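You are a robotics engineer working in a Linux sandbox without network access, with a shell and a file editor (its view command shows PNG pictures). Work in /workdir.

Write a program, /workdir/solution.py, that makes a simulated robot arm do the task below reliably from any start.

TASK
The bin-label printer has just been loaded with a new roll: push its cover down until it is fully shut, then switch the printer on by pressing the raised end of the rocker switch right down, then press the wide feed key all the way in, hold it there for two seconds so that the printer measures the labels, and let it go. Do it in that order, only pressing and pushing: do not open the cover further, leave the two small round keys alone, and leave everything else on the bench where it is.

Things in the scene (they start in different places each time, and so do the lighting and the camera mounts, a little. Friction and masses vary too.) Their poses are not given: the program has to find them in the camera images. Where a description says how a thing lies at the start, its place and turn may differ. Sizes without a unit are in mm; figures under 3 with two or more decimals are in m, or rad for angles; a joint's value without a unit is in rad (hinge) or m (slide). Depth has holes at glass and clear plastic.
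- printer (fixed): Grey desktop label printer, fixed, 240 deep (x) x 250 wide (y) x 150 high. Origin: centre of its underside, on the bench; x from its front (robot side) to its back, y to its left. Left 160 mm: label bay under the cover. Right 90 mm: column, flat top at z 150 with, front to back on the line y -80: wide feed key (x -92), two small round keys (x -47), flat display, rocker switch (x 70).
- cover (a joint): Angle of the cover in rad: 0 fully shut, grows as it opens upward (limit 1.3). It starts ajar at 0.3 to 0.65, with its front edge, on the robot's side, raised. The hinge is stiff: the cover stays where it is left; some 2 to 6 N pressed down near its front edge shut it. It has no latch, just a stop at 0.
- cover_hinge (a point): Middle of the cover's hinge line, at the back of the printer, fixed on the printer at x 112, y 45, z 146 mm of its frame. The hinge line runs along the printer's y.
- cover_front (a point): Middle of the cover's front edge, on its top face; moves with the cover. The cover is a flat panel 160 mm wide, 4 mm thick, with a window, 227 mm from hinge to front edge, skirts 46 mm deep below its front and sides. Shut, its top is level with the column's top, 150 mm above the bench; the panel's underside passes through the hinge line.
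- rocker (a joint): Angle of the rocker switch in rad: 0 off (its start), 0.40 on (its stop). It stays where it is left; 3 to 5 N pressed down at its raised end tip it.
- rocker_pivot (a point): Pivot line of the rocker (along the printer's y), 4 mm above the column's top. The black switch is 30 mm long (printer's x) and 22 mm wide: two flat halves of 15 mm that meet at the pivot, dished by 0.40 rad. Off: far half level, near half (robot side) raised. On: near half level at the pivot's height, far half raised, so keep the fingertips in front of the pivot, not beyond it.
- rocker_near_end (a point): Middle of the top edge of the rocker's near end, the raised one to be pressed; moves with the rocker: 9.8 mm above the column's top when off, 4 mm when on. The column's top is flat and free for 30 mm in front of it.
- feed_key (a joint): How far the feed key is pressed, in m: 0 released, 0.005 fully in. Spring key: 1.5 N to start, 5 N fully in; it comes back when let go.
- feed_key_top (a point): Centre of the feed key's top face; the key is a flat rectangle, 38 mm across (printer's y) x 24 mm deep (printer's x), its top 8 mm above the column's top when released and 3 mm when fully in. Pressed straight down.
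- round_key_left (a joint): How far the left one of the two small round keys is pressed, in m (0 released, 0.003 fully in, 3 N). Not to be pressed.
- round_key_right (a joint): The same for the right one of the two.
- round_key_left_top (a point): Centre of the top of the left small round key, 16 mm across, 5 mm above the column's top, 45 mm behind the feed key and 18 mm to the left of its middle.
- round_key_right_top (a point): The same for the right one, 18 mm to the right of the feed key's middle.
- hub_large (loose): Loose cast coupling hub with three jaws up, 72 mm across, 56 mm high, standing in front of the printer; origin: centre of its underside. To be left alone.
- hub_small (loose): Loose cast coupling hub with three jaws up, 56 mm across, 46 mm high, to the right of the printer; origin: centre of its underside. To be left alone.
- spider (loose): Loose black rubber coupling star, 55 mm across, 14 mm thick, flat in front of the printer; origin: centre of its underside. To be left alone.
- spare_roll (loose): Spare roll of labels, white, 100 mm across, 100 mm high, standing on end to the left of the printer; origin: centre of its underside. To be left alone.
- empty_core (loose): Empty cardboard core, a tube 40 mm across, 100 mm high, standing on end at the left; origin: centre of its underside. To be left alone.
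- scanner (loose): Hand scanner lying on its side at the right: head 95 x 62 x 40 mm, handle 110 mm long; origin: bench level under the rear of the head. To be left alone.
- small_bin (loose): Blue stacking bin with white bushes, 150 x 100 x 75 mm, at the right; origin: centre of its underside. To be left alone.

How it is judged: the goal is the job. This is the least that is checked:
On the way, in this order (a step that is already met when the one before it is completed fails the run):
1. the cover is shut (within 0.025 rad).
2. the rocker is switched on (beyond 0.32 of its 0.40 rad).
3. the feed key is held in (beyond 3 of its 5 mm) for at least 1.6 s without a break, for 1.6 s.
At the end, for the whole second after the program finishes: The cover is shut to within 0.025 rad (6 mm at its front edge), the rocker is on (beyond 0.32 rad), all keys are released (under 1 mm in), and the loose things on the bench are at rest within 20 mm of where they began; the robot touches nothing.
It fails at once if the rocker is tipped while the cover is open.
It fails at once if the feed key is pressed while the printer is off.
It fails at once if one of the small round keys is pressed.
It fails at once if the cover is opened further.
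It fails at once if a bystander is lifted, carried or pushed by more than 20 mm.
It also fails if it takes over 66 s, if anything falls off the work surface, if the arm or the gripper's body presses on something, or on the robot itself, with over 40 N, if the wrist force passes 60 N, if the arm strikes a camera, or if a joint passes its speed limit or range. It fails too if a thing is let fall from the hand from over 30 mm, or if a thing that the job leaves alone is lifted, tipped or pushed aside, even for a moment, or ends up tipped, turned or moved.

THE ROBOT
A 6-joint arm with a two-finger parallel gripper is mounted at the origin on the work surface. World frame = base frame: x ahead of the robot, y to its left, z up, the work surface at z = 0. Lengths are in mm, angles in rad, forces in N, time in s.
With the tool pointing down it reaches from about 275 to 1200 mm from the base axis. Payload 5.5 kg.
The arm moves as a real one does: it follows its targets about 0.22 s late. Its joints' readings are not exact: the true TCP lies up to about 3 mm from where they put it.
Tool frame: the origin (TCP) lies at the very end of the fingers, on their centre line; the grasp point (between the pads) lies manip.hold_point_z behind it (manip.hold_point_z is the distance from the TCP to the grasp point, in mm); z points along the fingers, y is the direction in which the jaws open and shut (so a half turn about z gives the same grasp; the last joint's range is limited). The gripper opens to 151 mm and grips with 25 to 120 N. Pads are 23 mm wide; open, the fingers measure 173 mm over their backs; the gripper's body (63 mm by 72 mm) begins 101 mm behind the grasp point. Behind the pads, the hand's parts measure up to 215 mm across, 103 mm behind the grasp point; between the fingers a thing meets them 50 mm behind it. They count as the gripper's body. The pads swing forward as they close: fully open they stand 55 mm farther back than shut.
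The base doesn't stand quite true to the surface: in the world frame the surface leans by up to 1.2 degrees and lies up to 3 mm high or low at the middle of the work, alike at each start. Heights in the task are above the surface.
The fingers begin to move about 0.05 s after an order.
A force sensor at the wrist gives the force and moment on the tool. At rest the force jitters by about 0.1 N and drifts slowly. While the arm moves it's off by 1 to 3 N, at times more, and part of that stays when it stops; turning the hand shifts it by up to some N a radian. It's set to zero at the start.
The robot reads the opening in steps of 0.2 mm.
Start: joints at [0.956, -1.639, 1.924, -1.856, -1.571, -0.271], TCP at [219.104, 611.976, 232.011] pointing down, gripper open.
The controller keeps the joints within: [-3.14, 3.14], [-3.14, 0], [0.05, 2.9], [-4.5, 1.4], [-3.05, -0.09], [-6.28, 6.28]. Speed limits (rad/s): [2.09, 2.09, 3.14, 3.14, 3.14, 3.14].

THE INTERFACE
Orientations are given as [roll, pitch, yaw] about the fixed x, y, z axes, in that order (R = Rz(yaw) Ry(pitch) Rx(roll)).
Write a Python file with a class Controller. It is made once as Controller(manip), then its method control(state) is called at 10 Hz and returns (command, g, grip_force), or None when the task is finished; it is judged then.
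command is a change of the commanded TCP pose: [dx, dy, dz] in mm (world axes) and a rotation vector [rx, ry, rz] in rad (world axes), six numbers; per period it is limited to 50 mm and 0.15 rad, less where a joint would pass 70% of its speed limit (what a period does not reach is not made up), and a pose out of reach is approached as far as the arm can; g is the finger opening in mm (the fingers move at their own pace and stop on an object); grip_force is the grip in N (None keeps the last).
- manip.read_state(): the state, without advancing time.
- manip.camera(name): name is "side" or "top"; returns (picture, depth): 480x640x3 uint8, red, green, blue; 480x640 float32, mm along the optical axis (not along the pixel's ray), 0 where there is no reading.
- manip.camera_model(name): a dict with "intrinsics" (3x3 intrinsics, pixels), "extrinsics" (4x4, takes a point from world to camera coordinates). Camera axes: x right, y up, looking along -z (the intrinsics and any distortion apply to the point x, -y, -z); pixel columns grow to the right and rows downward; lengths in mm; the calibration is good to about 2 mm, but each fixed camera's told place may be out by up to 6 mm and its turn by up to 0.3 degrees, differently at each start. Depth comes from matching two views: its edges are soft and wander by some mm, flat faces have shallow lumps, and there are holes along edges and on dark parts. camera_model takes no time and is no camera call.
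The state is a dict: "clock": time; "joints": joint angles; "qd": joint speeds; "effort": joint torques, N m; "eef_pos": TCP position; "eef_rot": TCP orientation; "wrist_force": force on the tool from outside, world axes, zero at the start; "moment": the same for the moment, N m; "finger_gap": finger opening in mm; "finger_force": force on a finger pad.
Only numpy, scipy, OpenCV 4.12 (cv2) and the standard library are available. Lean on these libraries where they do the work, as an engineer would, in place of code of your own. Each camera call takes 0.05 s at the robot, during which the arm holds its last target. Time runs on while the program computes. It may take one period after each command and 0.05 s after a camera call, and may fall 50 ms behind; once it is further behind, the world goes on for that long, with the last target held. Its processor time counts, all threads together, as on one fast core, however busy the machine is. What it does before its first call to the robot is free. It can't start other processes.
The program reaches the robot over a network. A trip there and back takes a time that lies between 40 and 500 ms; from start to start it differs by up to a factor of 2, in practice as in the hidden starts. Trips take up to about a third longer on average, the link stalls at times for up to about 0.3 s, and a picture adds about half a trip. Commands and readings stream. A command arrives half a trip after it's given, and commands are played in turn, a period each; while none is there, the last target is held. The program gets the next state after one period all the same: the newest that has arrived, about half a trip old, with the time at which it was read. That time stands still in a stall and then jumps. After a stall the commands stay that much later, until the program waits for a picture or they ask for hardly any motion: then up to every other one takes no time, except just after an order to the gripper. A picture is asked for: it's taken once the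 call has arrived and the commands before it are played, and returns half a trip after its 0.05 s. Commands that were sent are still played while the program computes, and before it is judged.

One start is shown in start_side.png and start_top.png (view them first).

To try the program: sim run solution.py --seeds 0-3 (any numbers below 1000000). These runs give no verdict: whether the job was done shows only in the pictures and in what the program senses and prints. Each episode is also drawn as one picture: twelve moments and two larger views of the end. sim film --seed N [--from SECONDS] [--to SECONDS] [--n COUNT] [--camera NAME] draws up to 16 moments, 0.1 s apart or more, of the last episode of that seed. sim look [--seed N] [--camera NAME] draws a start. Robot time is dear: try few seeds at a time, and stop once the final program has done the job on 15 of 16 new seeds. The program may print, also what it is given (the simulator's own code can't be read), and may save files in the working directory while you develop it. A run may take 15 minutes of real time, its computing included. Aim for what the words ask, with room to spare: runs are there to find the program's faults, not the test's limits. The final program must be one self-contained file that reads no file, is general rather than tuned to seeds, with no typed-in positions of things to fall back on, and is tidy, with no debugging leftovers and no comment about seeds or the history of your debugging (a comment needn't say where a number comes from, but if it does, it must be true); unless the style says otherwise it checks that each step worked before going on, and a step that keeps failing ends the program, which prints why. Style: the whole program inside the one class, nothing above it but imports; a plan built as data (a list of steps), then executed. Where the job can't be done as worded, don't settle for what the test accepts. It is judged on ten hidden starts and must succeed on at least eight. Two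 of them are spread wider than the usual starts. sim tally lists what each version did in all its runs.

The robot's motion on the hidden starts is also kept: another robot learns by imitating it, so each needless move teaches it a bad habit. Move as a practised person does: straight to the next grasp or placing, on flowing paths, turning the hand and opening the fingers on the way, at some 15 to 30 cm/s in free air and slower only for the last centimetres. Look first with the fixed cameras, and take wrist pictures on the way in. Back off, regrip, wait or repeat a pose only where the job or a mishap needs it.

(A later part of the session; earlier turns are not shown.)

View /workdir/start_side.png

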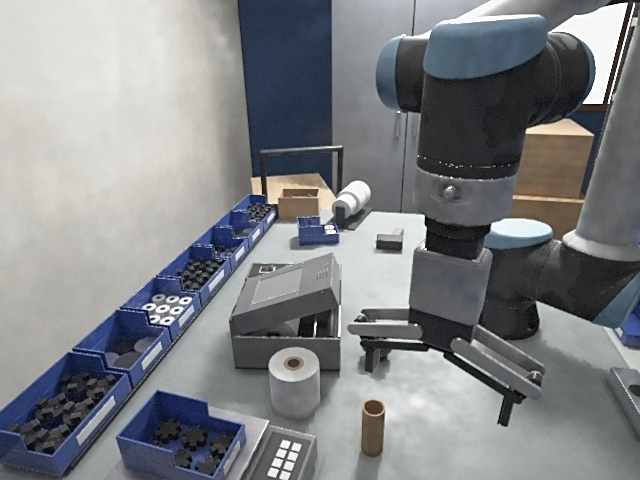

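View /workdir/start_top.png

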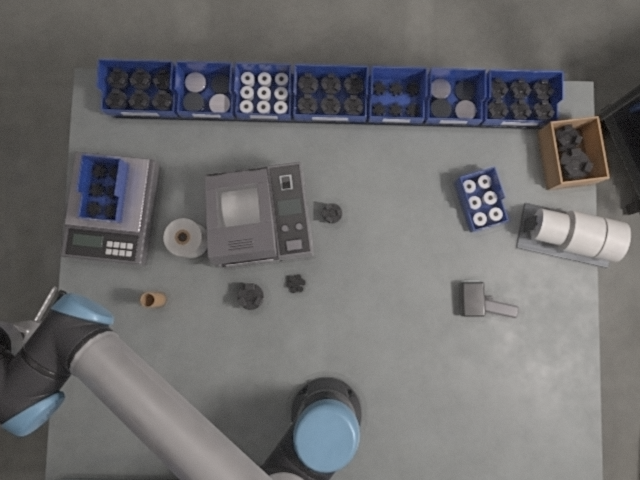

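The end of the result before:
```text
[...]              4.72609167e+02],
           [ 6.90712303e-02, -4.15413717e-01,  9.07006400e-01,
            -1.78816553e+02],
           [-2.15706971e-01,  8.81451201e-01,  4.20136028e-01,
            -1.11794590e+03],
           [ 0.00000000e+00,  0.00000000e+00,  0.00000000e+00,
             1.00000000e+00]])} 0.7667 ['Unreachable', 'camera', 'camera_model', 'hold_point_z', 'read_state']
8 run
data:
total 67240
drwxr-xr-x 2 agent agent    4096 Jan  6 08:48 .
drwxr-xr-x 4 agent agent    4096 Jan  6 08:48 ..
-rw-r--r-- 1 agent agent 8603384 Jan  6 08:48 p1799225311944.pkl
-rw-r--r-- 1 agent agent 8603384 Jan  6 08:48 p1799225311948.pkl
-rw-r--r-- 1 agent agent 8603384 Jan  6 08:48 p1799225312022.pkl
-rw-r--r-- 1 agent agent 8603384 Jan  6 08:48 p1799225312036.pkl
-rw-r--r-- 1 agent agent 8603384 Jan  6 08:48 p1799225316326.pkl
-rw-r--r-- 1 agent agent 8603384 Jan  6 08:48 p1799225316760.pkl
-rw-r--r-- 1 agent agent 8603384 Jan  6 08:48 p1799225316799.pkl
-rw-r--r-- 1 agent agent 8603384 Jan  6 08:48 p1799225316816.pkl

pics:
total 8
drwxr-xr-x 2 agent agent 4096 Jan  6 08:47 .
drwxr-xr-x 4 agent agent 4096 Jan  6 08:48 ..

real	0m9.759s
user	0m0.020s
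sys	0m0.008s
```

```bash
cd /workdir; cat > v.py <<'E'
import numpy as np,pickle,glob,cv2
def cloud(dep,m):
    K=m['intrinsics'];E=np.linalg.inv(m['extrinsics'])
    v,u=np.mgrid[:480,:640]
    p=np.stack([(u-K[0,2])/K[0,0]*dep,-(v-K[1,2])/K[1,1]*dep,-dep],-1)
    return p@E[:3,:3].T+E[:3,3]
F=sorted(glob.glob('data/p*.pkl'))
if __name__=='__main__':
    T=[];Z=[];S=[]
    for f in F:
        d=pickle.load(open(f,'rb'))
        im,dep=d['top'][0];P=cloud(dep,d['top_m'])
        print(np.std((dep-d['top'][1][1])[(dep>0)&(d['top'][1][1]>0)]),np.median(abs(dep-d['top'][1][1])),np.linalg.inv(d['top_m']['extrinsics'])[:3,3],np.linalg.inv(d['side_m']['extrinsics'])[:3,3])
        T.append(cv2.resize(im[130:310,170:370,::-1],None,fx=2.4,fy=2.4,interpolation=cv2.INTER_CUBIC))
        z=cv2.applyColorMap(np.clip((P[...,2]-130)*6,0,255).astype('u1'),cv2.COLORMAP_TURBO);z[dep==0]=255
        Z.append(cv2.resize(z[130:310,170:370],None,fx=2.4,fy=2.4,interpolation=0))
        S.append(cv2.resize(d['side'][0][0][220:400,190:390,::-1],None,fx=2.4,fy=2.4,interpolation=cv2.INTER_CUBIC))
    for n,A in(('T',T),('Z',Z),('S',S)):cv2.imwrite(n+'.png',np.vstack([np.hstack(A[:4]),np.hstack(A[4:8])]))
E
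python3 v.py
```

View /workdir/T.png

View /workdir/Z.png

View /workdir/S.png

```text
9.161993 4.594055 [ 290.5311663    12.58761523 1612.00545448] [ 248.46815535 1035.60188409  641.19606597]
8.874005 4.551758 [ 301.77085605   29.09668731 1618.84586544] [ 245.43455308 1038.7883932   663.36938934]
8.872356 4.484741 [ 309.01153448    2.22466533 1590.41844679] [ 249.32083603 1020.85621822  625.77957662]
9.536842 4.5114746 [ 315.85697903   13.09164302 1617.67041333] [ 228.86492353 1044.71356348  626.27417632]
9.139341 4.6783447 [2.93074927e+02 2.65856521e-01 1.61314772e+03] [ 263.70626929 1007.40558544  655.72468155]
8.9989805 4.5185547 [ 289.69443863    3.64569739 1594.80596928] [ 231.529425   1017.31155478  645.45267378]
9.1033535 4.5463257 [ 329.20579809   -2.15867105 1604.32835613] [ 249.4553874  1022.97223455  639.28639646]
9.0652895 4.515045 [ 302.34123413   23.78042718 1601.75242923] [ 230.77967434 1033.06891487  645.1244664 ]
```

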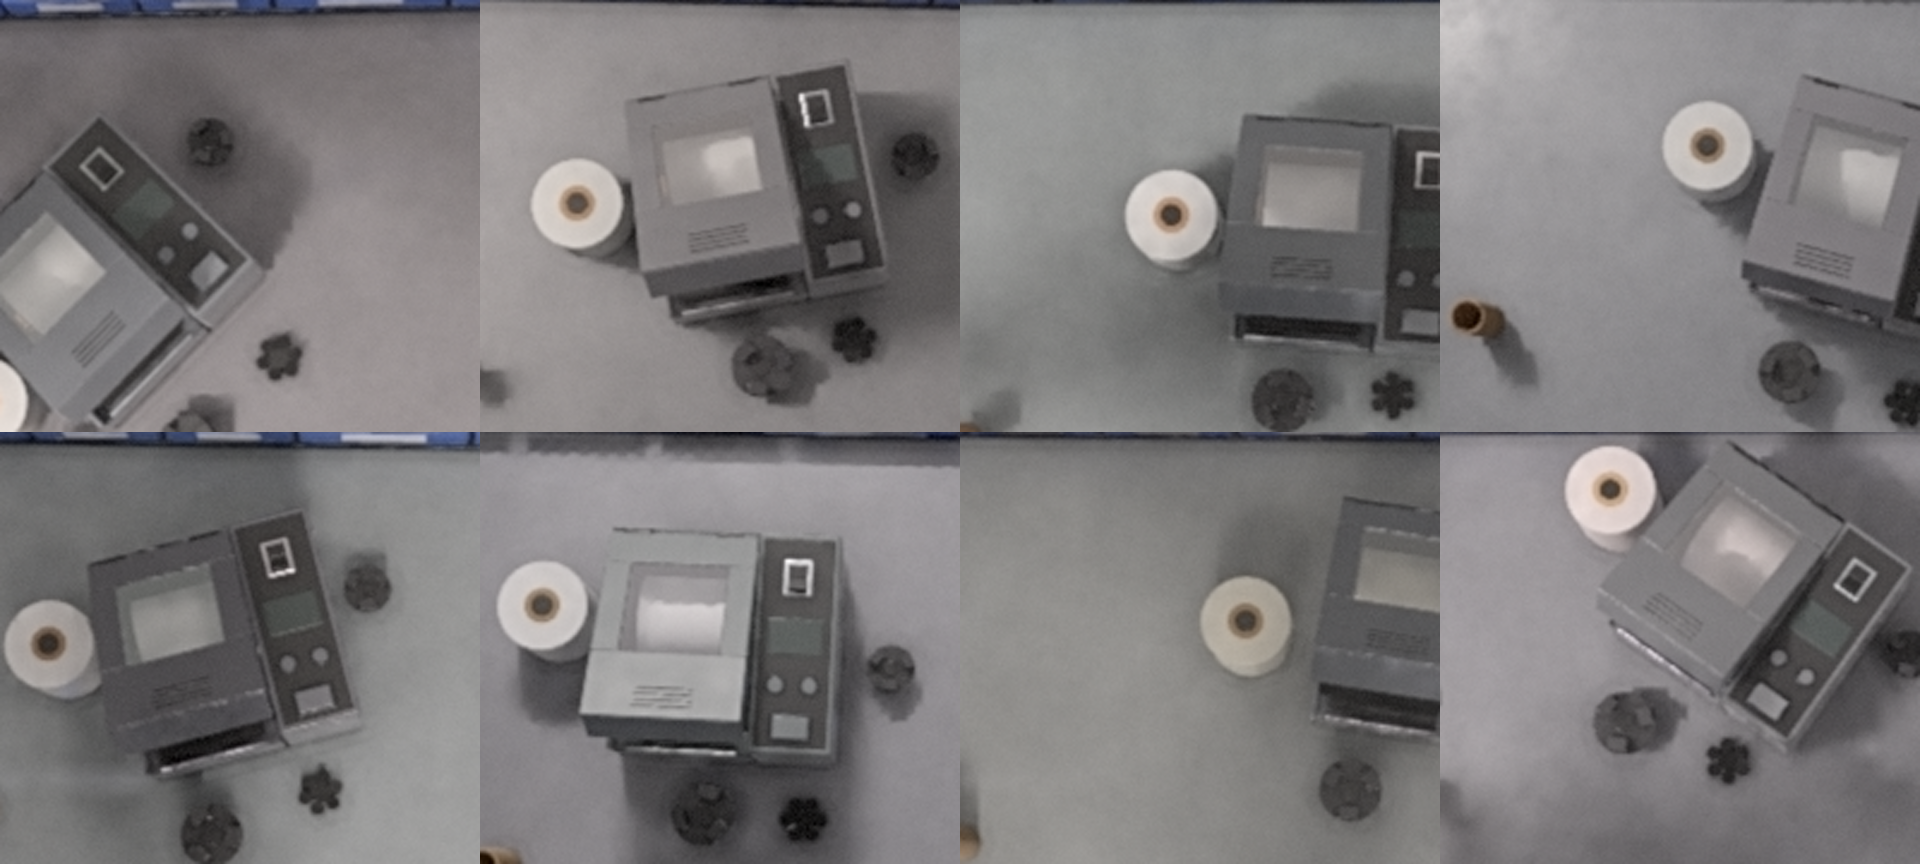

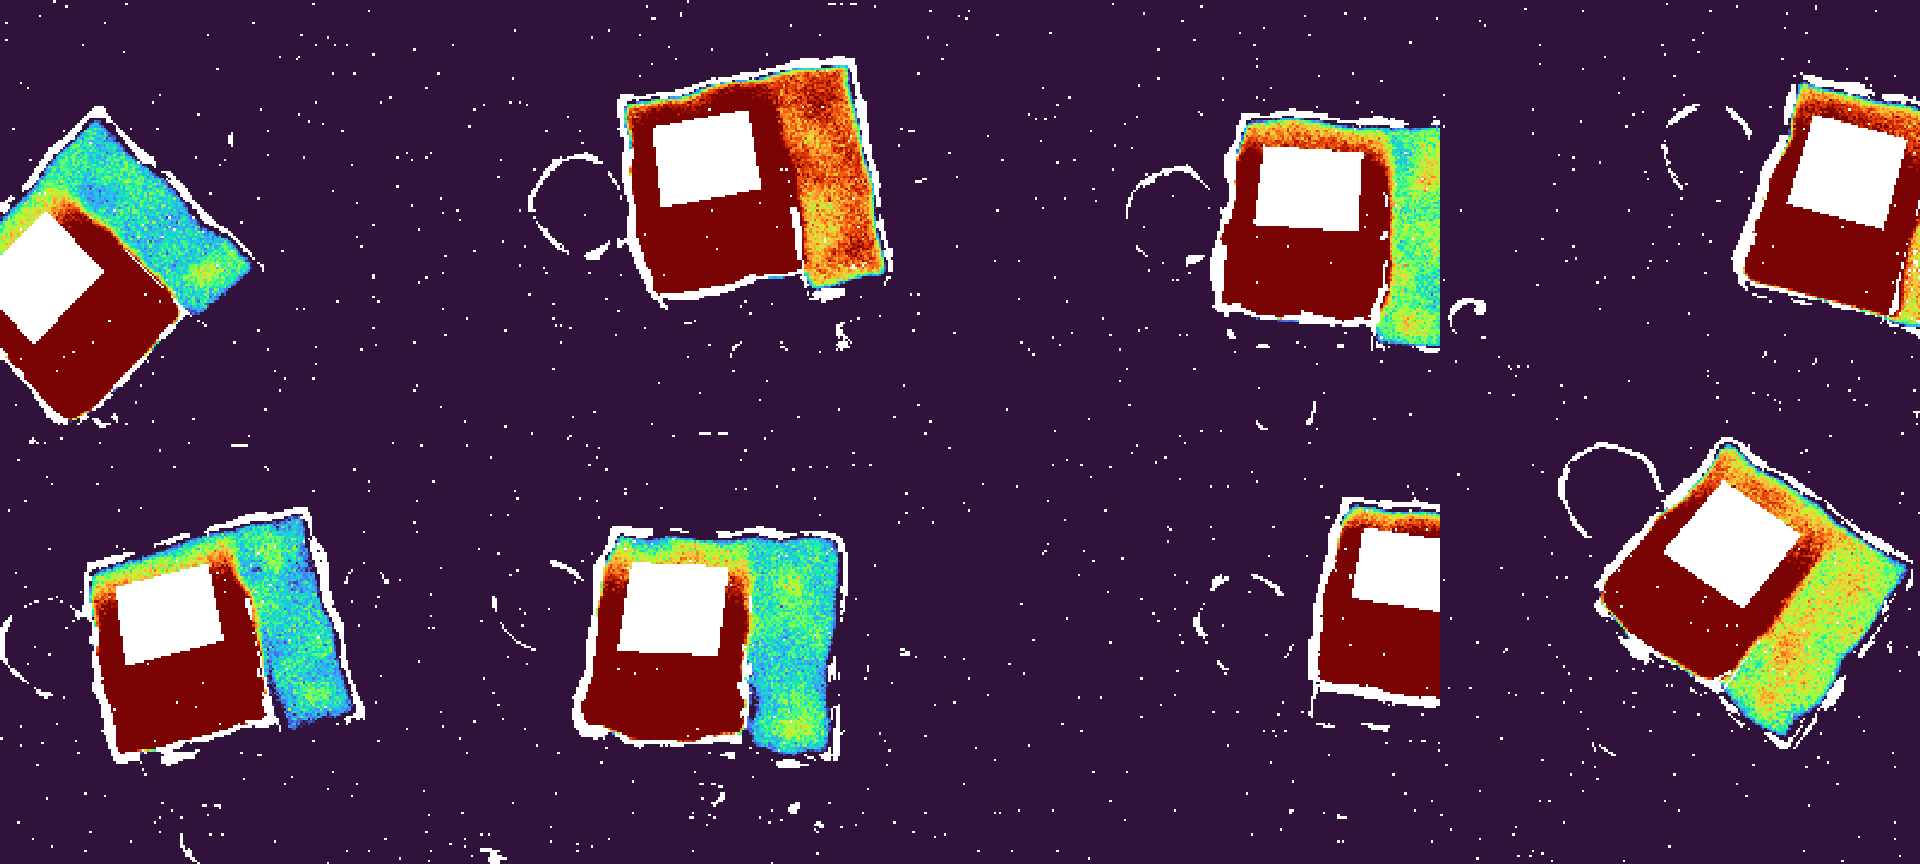

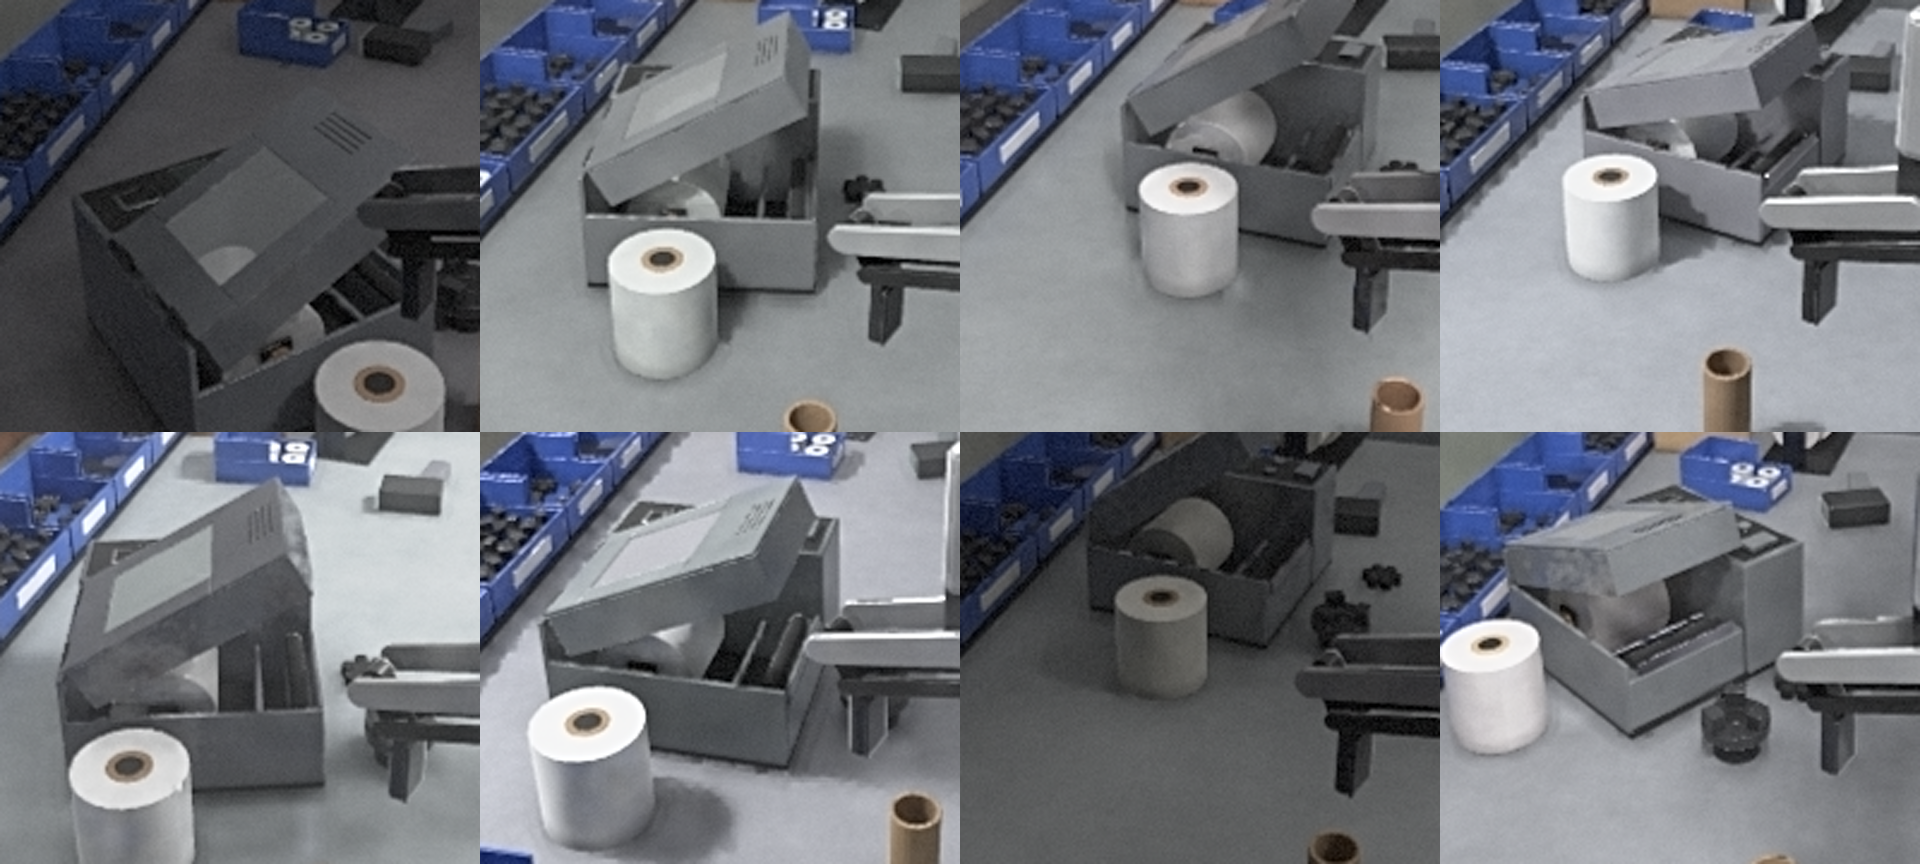

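```bash
cd /workdir; cat > a.py <<'E'
from v import *
T=[]
for f in F:
    d=pickle.load(open(f,'rb'))
    for n in('top','side'):
        im,dep=d[n][0];P=cloud(dep,d[n+'_m'])
        m=(dep>0)&(abs(P[...,2])<35)&(P[...,0]>100)&(P[...,0]<800)&(abs(P[...,1])<600)
        Q=P[m];A=np.c_[Q[:,:2]-[550,0],np.ones(len(Q))];k=np.ones(len(Q),bool)
        for t in(20,10,7,7):
            c=np.linalg.lstsq(A[k],Q[k,2],rcond=None)[0];k=abs(A@c-Q[:,2])<t
        print(n,np.degrees(c[:2]).round(2),c[2].round(1),np.std((A@c-Q[:,2])[k]).round(1),end=' | ')
        if n=='top':
            r=P[...,2]-((P[...,:2]-[550,0])@c[:2]+c[2])
            hsv=cv2.cvtColor(im,cv2.COLOR_RGB2HSV)
            b=(hsv[...,0]>90)&(hsv[...,0]<110)&(hsv[...,1]>60)&(np.hypot(P[...,0],P[...,1])<100)&(dep>0)
            print('cap',P[b].mean(0).round(1),b.sum(),end=' | ')
            z=cv2.applyColorMap(np.clip(r*10+128,0,255).astype('u1'),cv2.COLORMAP_TURBO)
            T.append(np.hstack([im[...,::-1],z]))
    print()
cv2.imwrite('T.png',np.vstack(T[:3]))
E
python3 a.py
```

View /workdir/T.png

```text
top [ 0.05 -0.07] -5.6 3.5 | cap [ -3.9   8.9 261.5] 3370 | side [ 0.19 -0.35] 3.6 2.4 | 
top [ 0.38 -0.31] 13.5 3.5 | cap [  8.4   4.8 276.1] 3538 | side [ 0.42 -0.33] -4.3 2.3 | 
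top [ 0.15 -0.17] -3.1 3.5 | cap [  7.6   4.1 263.2] 3540 | side [-0.03 -0.18] -4.0 2.2 | 
top [ 0.21 -0.5 ] 4.9 3.5 | cap [  2.3  -2.5 268. ] 3477 | side [ 0.31 -0.55] 5.6 2.2 | 
top [ 0.23 -0.18] -8.1 3.5 | cap [  3.2   8.4 258.6] 3301 | side [ 0.12 -0.2 ] -3.8 2.3 | 
top [ 0.41 -0.29] -7.4 3.5 | cap [  2.9   1.4 256.4] 3650 | side [ 0.2  -0.29] 0.8 2.3 | 
top [ 0.36 -0.48] 3.6 3.5 | cap [  3.4   1.6 269.3] 3527 | side [ 0.51 -0.27] 0.8 2.2 | 
top [ 0.29 -0.24] 3.2 3.5 | cap [  3.8   4.5 267.6] 3454 | side [ 0.33 -0.14] -4.9 2.3 |
```

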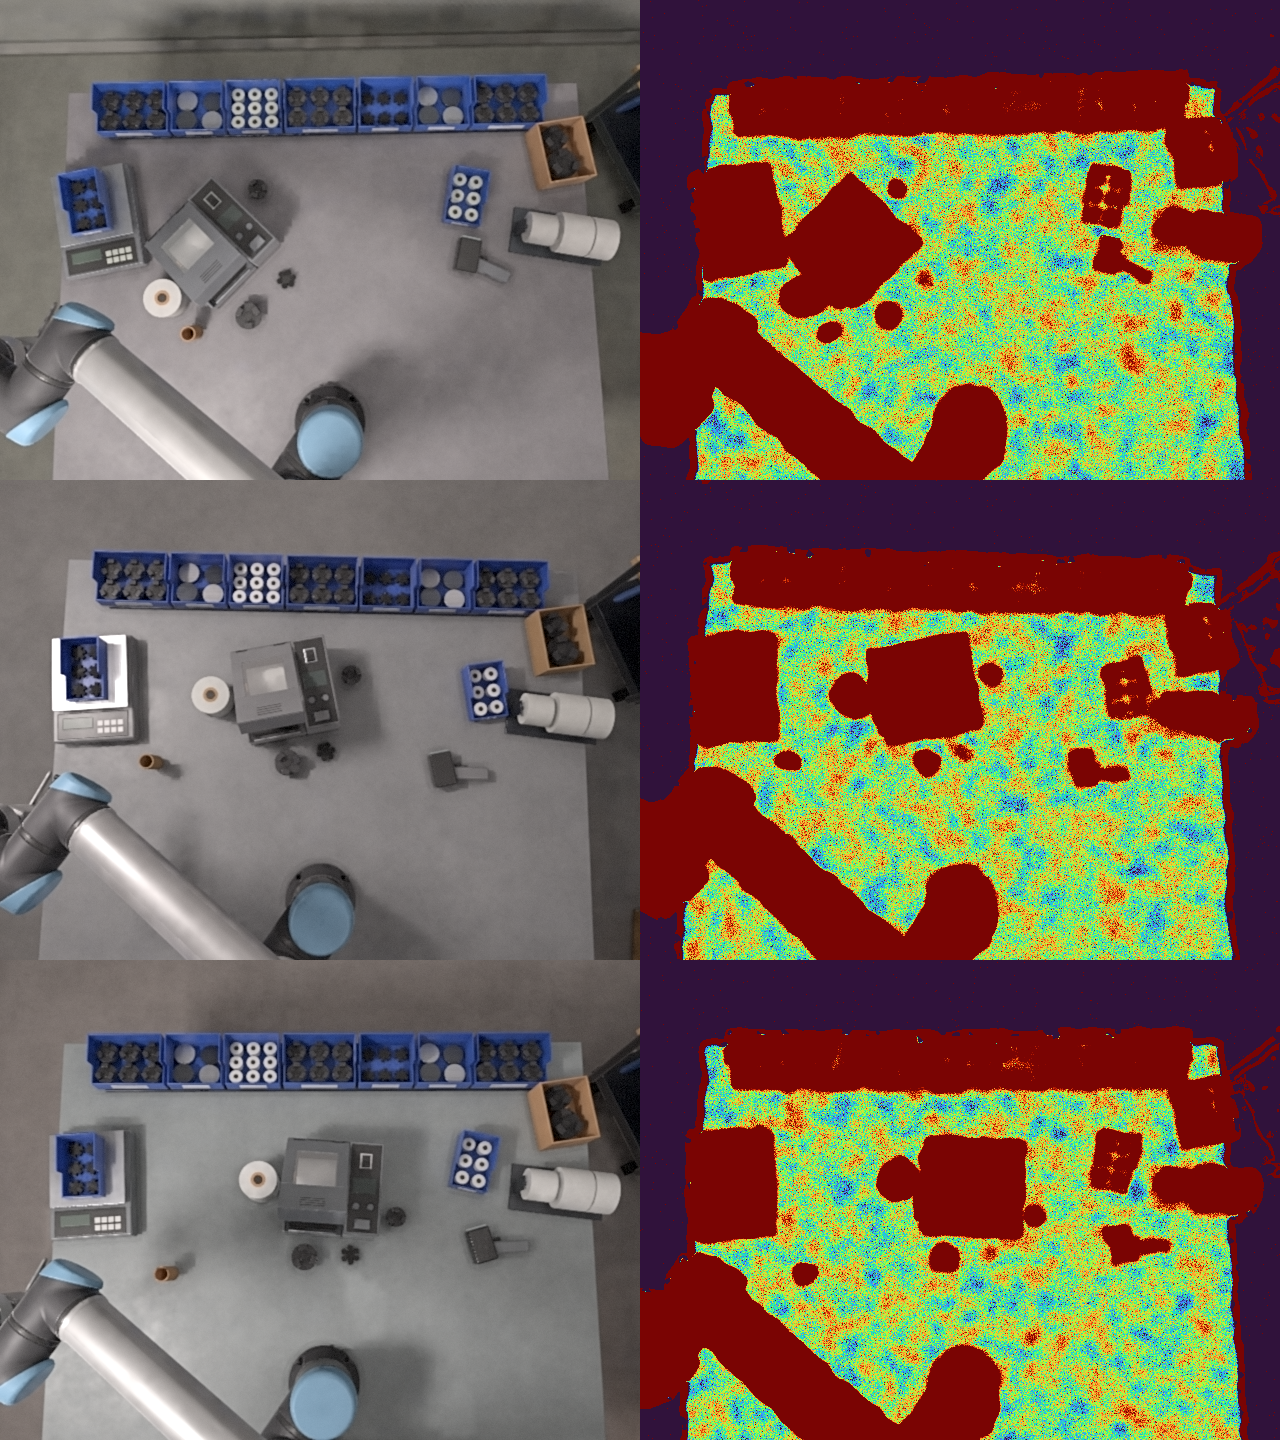

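```bash
cd /workdir; cat > b.py <<'E'
from v import *
from scipy import ndimage as ni
from scipy.optimize import least_squares
def proj(P,m):
    K=m['intrinsics'];E=m['extrinsics'];p=P@E[:3,:3].T+E[:3,3]
    return np.stack([K[0,2]+K[0,0]*p[...,0]/-p[...,2],K[1,2]+K[1,1]*p[...,1]/p[...,2]],-1)
def locate(im,dep,M):
    P=cloud(dep,M)
    m=(dep>0)&(abs(P[...,2])<35)&(P[...,0]>100)&(P[...,0]<800)&(abs(P[...,1])<600)
    Q=P[m];A=np.c_[Q[:,:2],np.ones(len(Q))];k=np.ones(len(Q),bool)
    for t in(20,10,7,7):
        c=np.linalg.lstsq(A[k],Q[k,2],rcond=None)[0];k=abs(A@c-Q[:,2])<t
    cam=np.linalg.inv(M['extrinsics'])[:3,3]
    s=cam[2]/(cam[2]-c@[550,0,1]);P=cloud(dep*s,M);c[2]-=c@[550,0,1]
    h=P[...,2]-P[...,:2]@c[:2]-c[2]
    m=(dep>0)&(h>135)&(h<320)&(np.hypot(P[...,0],P[...,1])>250)
    L,n=ni.label(ni.binary_opening(m,iterations=2));sz=np.bincount(L.ravel())[1:];m=L==1+sz.argmax()
    Q=np.c_[P[m][:,:2],h[m]]
    U=Q[Q[:,2]>170];rng=np.random.default_rng(0);best=0
    for _ in range(100):
        t=U[rng.choice(len(U),3,replace=False)];nn=np.cross(t[1]-t[0],t[2]-t[0]);nn/=np.linalg.norm(nn)+1e-9
        k=abs((U-t[0])@nn)<5
        if k.sum()>best and abs(nn[2])>.6:best=k.sum();kk=k
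    mu=U[kk].mean(0);nn=np.linalg.svd(U[kk]-mu,full_matrices=False)[2][2];nn*=np.sign(nn[2])
    yaw=np.arctan2(nn[1],nn[0]);ang=np.arccos(nn[2])
    R=np.array([[np.cos(yaw),-np.sin(yaw)],[np.sin(yaw),np.cos(yaw)]])
    col=Q[(abs(Q[:,2]-150)<10)&((Q-mu)@nn<-12)][:,:2]@R
    ym=np.median(col[:,1]); col=col[abs(col[:,1]-ym)<40]
    o=R@[np.percentile(col[:,0],3)+110,ym+80]
    return o,yaw,ang,c,np.sort(sz)[-3:]
def rect(im,M,o,yaw,c,z=150,res=.5):
    x,y=np.meshgrid(np.arange(140,-140,-res),np.arange(-15,-145,-res),indexing='ij')
    X=o[0]+np.cos(yaw)*x-np.sin(yaw)*y;Y=o[1]+np.sin(yaw)*x+np.cos(yaw)*y
    uv=proj(np.stack([X,Y,z+c[0]*X+c[1]*Y+c[2]],-1),M).astype('f4')
    return cv2.remap(im,uv[...,0],uv[...,1],cv2.INTER_CUBIC)
if __name__=='__main__':
    T=[]
    for f in F:
        d=pickle.load(open(f,'rb'));im,dep=d['top'][0];M=d['top_m']
        o,yaw,ang,c,sz=locate(im,dep,M);print(o,yaw,ang,sz)
        T.append(rect(im,M,o,yaw,c)[...,::-1])
    cv2.imwrite('T.png',np.hstack(T))
E
python3 b.py
```

View /workdir/T.png

```text
[473.05582606 312.97222664] 0.7304969724968612 0.4005569650223924 [6606]
[564.20721601 105.22238845] 0.1798125506485465 0.48898370397256563 [6448]
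[516.2843269  -22.53263887] -0.11319402259936773 0.614430483932908 [  21 6557]
[521.20990761 -49.83966074] -0.17268978396874277 0.31736873841702123 [6257]
[538.96613508 186.25305355] 0.3440445847149516 0.4857794727478967 [6236]
[536.2572618  167.09175212] -0.05799718038514472 0.396855705243132 [6616]
[ 562.37018264 -120.97787166] -0.1400598233567653 0.6291017193384427 [  18 6118]
[585.79114593  60.83366885] -0.6165054788618529 0.3355850069997688 [6599]
```

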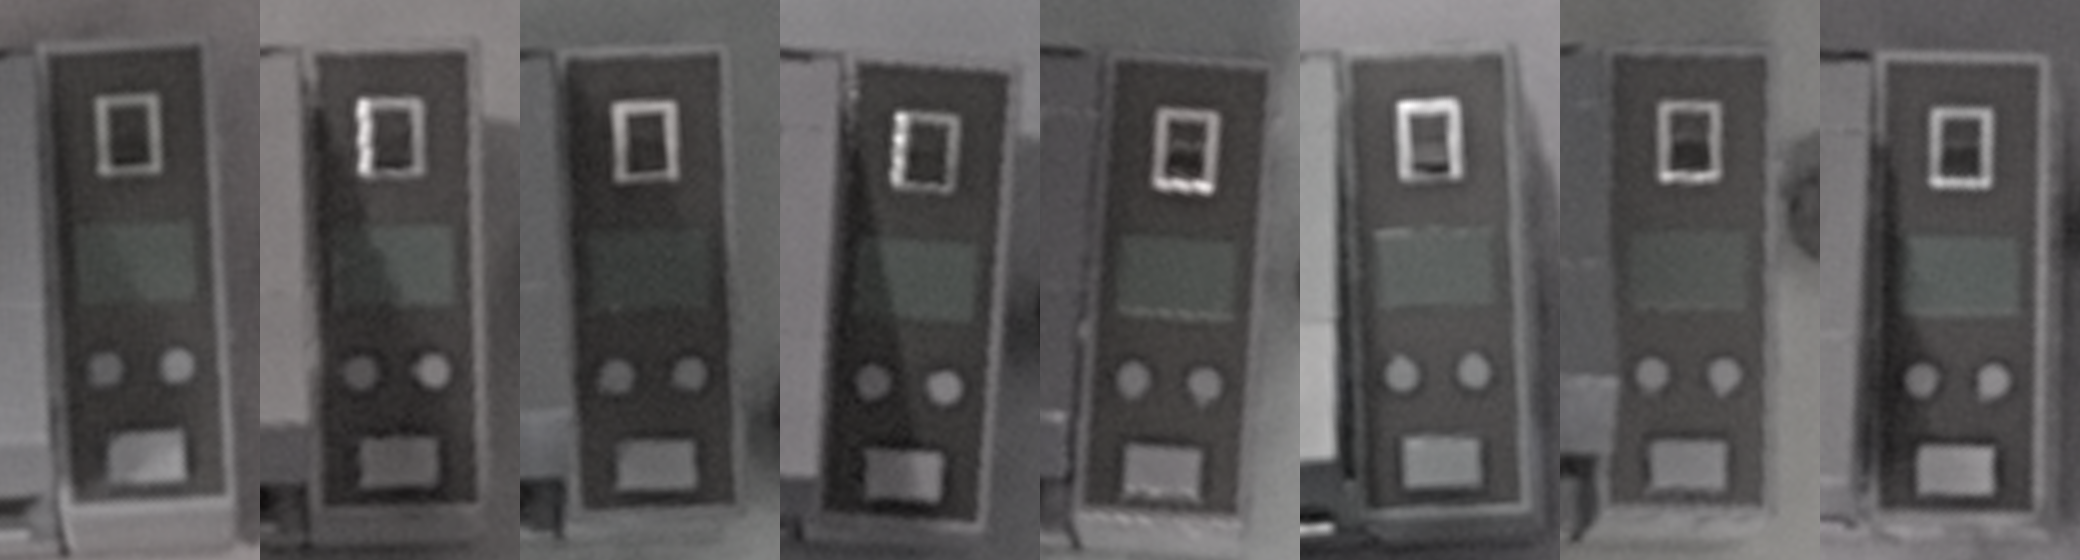

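```bash
cd /workdir; cat > c.py <<'E'
from b import *
from scipy.optimize import minimize
import time
def model():
    # sample points, ideal brightness
    x,y=np.meshgrid(np.arange(-112,104,1.5),np.arange(-111,-48,1.5),indexing='ij')
    box=lambda cx,cy,a,b:np.maximum(abs(x-cx)-a,abs(y-cy)-b)
    s=lambda d:1/(1+np.exp(np.clip(d/1.0,-30,30)))
    return x,y,box,s
def refine(im,M,o,yaw,c):
    g=np.log(cv2.cvtColor(im,cv2.COLOR_RGB2GRAY).astype('f4')+10)
    x,y,box,s=model()
    T=s(box(70,-80,20,16))-s(box(70,-80,16,12))+.7*(s(box(-92,-80,12,19))+s(np.hypot(x+47,abs(y+80)-18)-8))
    z=np.where(x>-30,151.,np.where(x>-68,155,158))
    hp=lambda a:(a-cv2.GaussianBlur(a,(0,0),5)).ravel()
    T=hp(T);T/=np.linalg.norm(T)
    def score(p):
        X=p[0]+np.cos(p[2]/100)*x-np.sin(p[2]/100)*(y+80);Y=p[1]+np.sin(p[2]/100)*x+np.cos(p[2]/100)*(y+80)
        uv=proj(np.stack([X,Y,z+c[0]*X+c[1]*Y+c[2]],-1),M)
        a=hp(ni.map_coordinates(g,[uv[...,1],uv[...,0]],order=1))
        return -a@T/np.linalg.norm(a)
    p0=np.r_[o+80*np.array([np.sin(yaw),-np.cos(yaw)]),yaw*100]
    st=[p0+[a,b,t] for a in(-6,0,6) for b in(-6,0,6) for t in(-6,0,6)]
    p=min(st,key=score)
    r=minimize(score,p,method='Nelder-Mead',options=dict(initial_simplex=np.vstack([p,p+2*np.eye(3)]),xatol=.05,fatol=1e-4))
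    yaw=r.x[2]/100
    return r.x[:2]-80*np.array([np.sin(yaw),-np.cos(yaw)]),yaw,-r.fun
if __name__=='__main__':
    T=[]
    for f in F:
        d=pickle.load(open(f,'rb'));M=d['top_m']
        for im,dep in d['top']:
            t=time.time();o,yaw,ang,c,sz=locate(im,dep,M);t1=time.time()
            o2,y2,s=refine(im,M,o,yaw,c);print(o2.round(1),round(y2,4),(o2-o).round(1),round(y2-yaw,3),round(ang,3),s,t1-t,time.time()-t1)
        T.append(rect(im,M,o2,y2,c)[...,::-1])
    cv2.imwrite('T.png',np.hstack(T+[np.mean(T,0).astype('u1')]))
E
python3 c.py
cat > mk.py <<'E'
import re
src=''
for f in('v.py','b.py','c.py'):
    s=open(f).read().split("if __name__")[0]
    src+=re.sub(r'from [vb] import \*\n','',s)
open('exp.py','w').write(src+open('exp_body.py').read())
E
cat > exp_body.py <<'E'
from scipy.spatial.transform import Rotation as Ro
class Controller:
    def __init__(s,m):
        s.m=m;s.g=None;s.log=[];s.pics={};s.tag='';s.gap=0
    def control(s,st):
        s.st=st
        if s.g is None:
            s.p=st['eef_pos'].copy();s.yaw=st['eef_rot'][2];s.g=s.run()
        r=next(s.g,None)
        s.log.append((s.tag,st,s.p.copy()))
        if r is None: pickle.dump((s.log,s.pics,s.info),open('data/e%d.pkl'%(s.info[0][0]),'wb'))
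        return r
    def to(s,p,yaw=None):
        yaw=s.yaw if yaw is None else yaw
        c=np.r_[p-s.p,0,0,yaw-s.yaw];s.p=np.array(p,float);s.yaw=yaw
        return c,0.,40.
    def bez(s,pts,T,yaw=None):
        pts=np.array([s.p]+pts);y0=s.yaw;yaw=y0 if yaw is None else yaw
        from scipy.interpolate import BPoly
        B=BPoly(pts[:,None],[0,1]);n=int(T*10)
        for i in range(1,n+1):
            u=i/n;u=u*u*(3-2*u);yield s.to(B(u),y0+(yaw-y0)*u)
    def wait(s,n):
        for _ in range(n):yield s.to(s.p)
    def snap(s,n):
        s.pics[n]={k:(s.m.camera(k),s.m.camera_model(k)) for k in('top','side')};s.pics[n]['st']=s.m.read_state()
    def creep(s,F,lim,v=.3):
        f0=s.st['wrist_force'][2]
        for _ in range(int(lim/v)):
            if s.st['wrist_force'][2]-f0>F:break
            yield s.to(s.p-[0,0,v])
    def run(s):
        s.snap('start');(im,dep),M=s.pics['start']['top']
        o,yaw,ang,c,_=locate(im,dep,M);o,yaw,sc=refine(im,M,o,yaw,c)
        P=cloud(dep,M);hsv=cv2.cvtColor(im,cv2.COLOR_RGB2HSV)
        b=(hsv[...,0]>90)&(hsv[...,0]<110)&(hsv[...,1]>60)&(np.hypot(P[...,0],P[...,1])<100)&(dep>0)
        cap=P[b].mean(0);print(o,yaw,ang,sc,cap);s.info=(o,yaw,ang,c);o=o-cap[:2]+[3,4]
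        def W(x,y,z):
            X=o[0]+np.cos(yaw)*x-np.sin(yaw)*y;Y=o[1]+np.sin(yaw)*x+np.cos(yaw)*y
            return np.array([X,Y,z+c[0]*X+c[1]*Y+c[2]])
        arc=lambda a:W(112-205*np.cos(a)+4*np.sin(a)+10,45,146+205*np.sin(a)+4*np.cos(a))
        s.tag='go';a=ang+.1
        yield from s.bez([s.p+[0,0,100],arc(a)+[0,0,60],arc(a)],3,yaw+np.pi/2)
        yield from s.wait(5);s.snap('above');s.tag='arc'
        for u in np.linspace(0,1,25):yield s.to(arc(a+(.04-a)*u*u*(3-2*u)))
        s.tag='cover';yield from s.wait(5)
        yield from s.creep(10,16);yield from s.wait(8);s.snap('cover')
        s.tag='go';q=W(53,-80,166)
        yield from s.bez([s.p+[0,0,40],q+[0,0,30],q],1.5);yield from s.wait(5);s.snap('rock0')
        s.tag='rocker';yield from s.creep(10,20);yield from s.wait(8);s.snap('rock1')
        s.tag='go';q=W(-92,-80,164)
        yield from s.bez([s.p+[0,0,40],q+[0,0,30],q],1.5);yield from s.wait(5)
        s.tag='feed';yield from s.creep(10,20);yield from s.wait(15);s.snap('feed')
        s.tag='go';yield from s.bez([s.p+[0,0,40]],.8);yield from s.wait(4)
E
python3 mk.py; sim run exp.py --seeds 0-0; ls data pics
```

View /workdir/T.png

```text
[473.7 309.4] 0.7847 [ 0.6 -3.6] 0.054 0.401 0.8849604946736616 0.05872988700866699 0.02885580062866211
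[473.7 309.4] 0.7844 [-0.1 -3.2] 0.046 0.421 0.883186855114882 0.04479789733886719 0.025944948196411133
[563.4 103.1] 0.2009 [-0.8 -2.2] 0.021 0.489 0.8628213508621281 0.04163026809692383 0.026250600814819336
[563.4 103.1] 0.1999 [-1.7 -1.9] 0.013 0.47 0.8635830154412472 0.038572072982788086 0.02755904197692871
[513.  -21.9] -0.0826 [-3.3  0.6] 0.031 0.614 0.8806666505686629 0.03969836235046387 0.02511763572692871
[513. -22.] -0.0819 [-0.2 -1.8] -0.008 0.611 0.8782815543453953 0.03969454765319824 0.026602745056152344
[520.6 -52.6] -0.2465 [-0.6 -2.7] -0.074 0.317 0.8580969900564815 0.037156105041503906 0.029043912887573242
[520.6 -52.5] -0.2462 [-4.9 -3.1] 0.025 0.304 0.8587954681501294 0.03792715072631836 0.028894662857055664
[540.9 183.9] 0.2718 [ 1.9 -2.3] -0.072 0.486 0.8403857776414257 0.03978991508483887 0.024985790252685547
[540.9 183.9] 0.272 [ 2.4 -2.6] -0.056 0.493 0.8405088978532004 0.03873467445373535 0.02482891082763672
[532.6 164.8] -0.0181 [-3.6 -2.2] 0.04 0.397 0.8286852992816347 0.04115486145019531 0.026492595672607422
[532.7 164.8] -0.0181 [-0.8 -4.1] 0.018 0.371 0.8251886098056275 0.0380856990814209 0.025929927825927734
[ 562.5 -119.9] -0.1483 [0.1 1.1] -0.008 0.629 0.8669583910608669 0.039227962493896484 0.024827957153320312
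[ 562.5 -119.9] -0.1483 [-0.3  0.7] 0.023 0.61 0.8664000703313717 0.03973388671875 0.023685693740844727
[581.2  58.6] -0.6305 [-4.6 -2.2] -0.014 0.336 0.8590416045024868 0.03814411163330078 0.02638530731201172
[581.2  58.5] -0.6308 [-3.  -3.5] -0.035 0.346 0.8592311891184139 0.03882479667663574 0.026470661163330078
seed 0: ran (31.79 s, 0.1 s of it while the program computed)
  peaks (forces smoothed over 0.04 s; joint_speed as a share of its limit): {'wrist_N': 48.21, 'joint_speed': 0.51}
  printed:
    [513.01790292 -21.94886506] -0.08256556894598557 0.614430483932908 0.8806666505686629 [  7.61795153   4.10927813 263.23234301]
seed 0 drawn, picture: /workdir/pics/film_9_0.png
1 run
data:
e513.pkl
p1799225311944.pkl
p1799225311948.pkl
p1799225312022.pkl
p1799225312036.pkl
p1799225316326.pkl
p1799225316760.pkl
p1799225316799.pkl
p1799225316816.pkl

pics:
film_9_0.png
```

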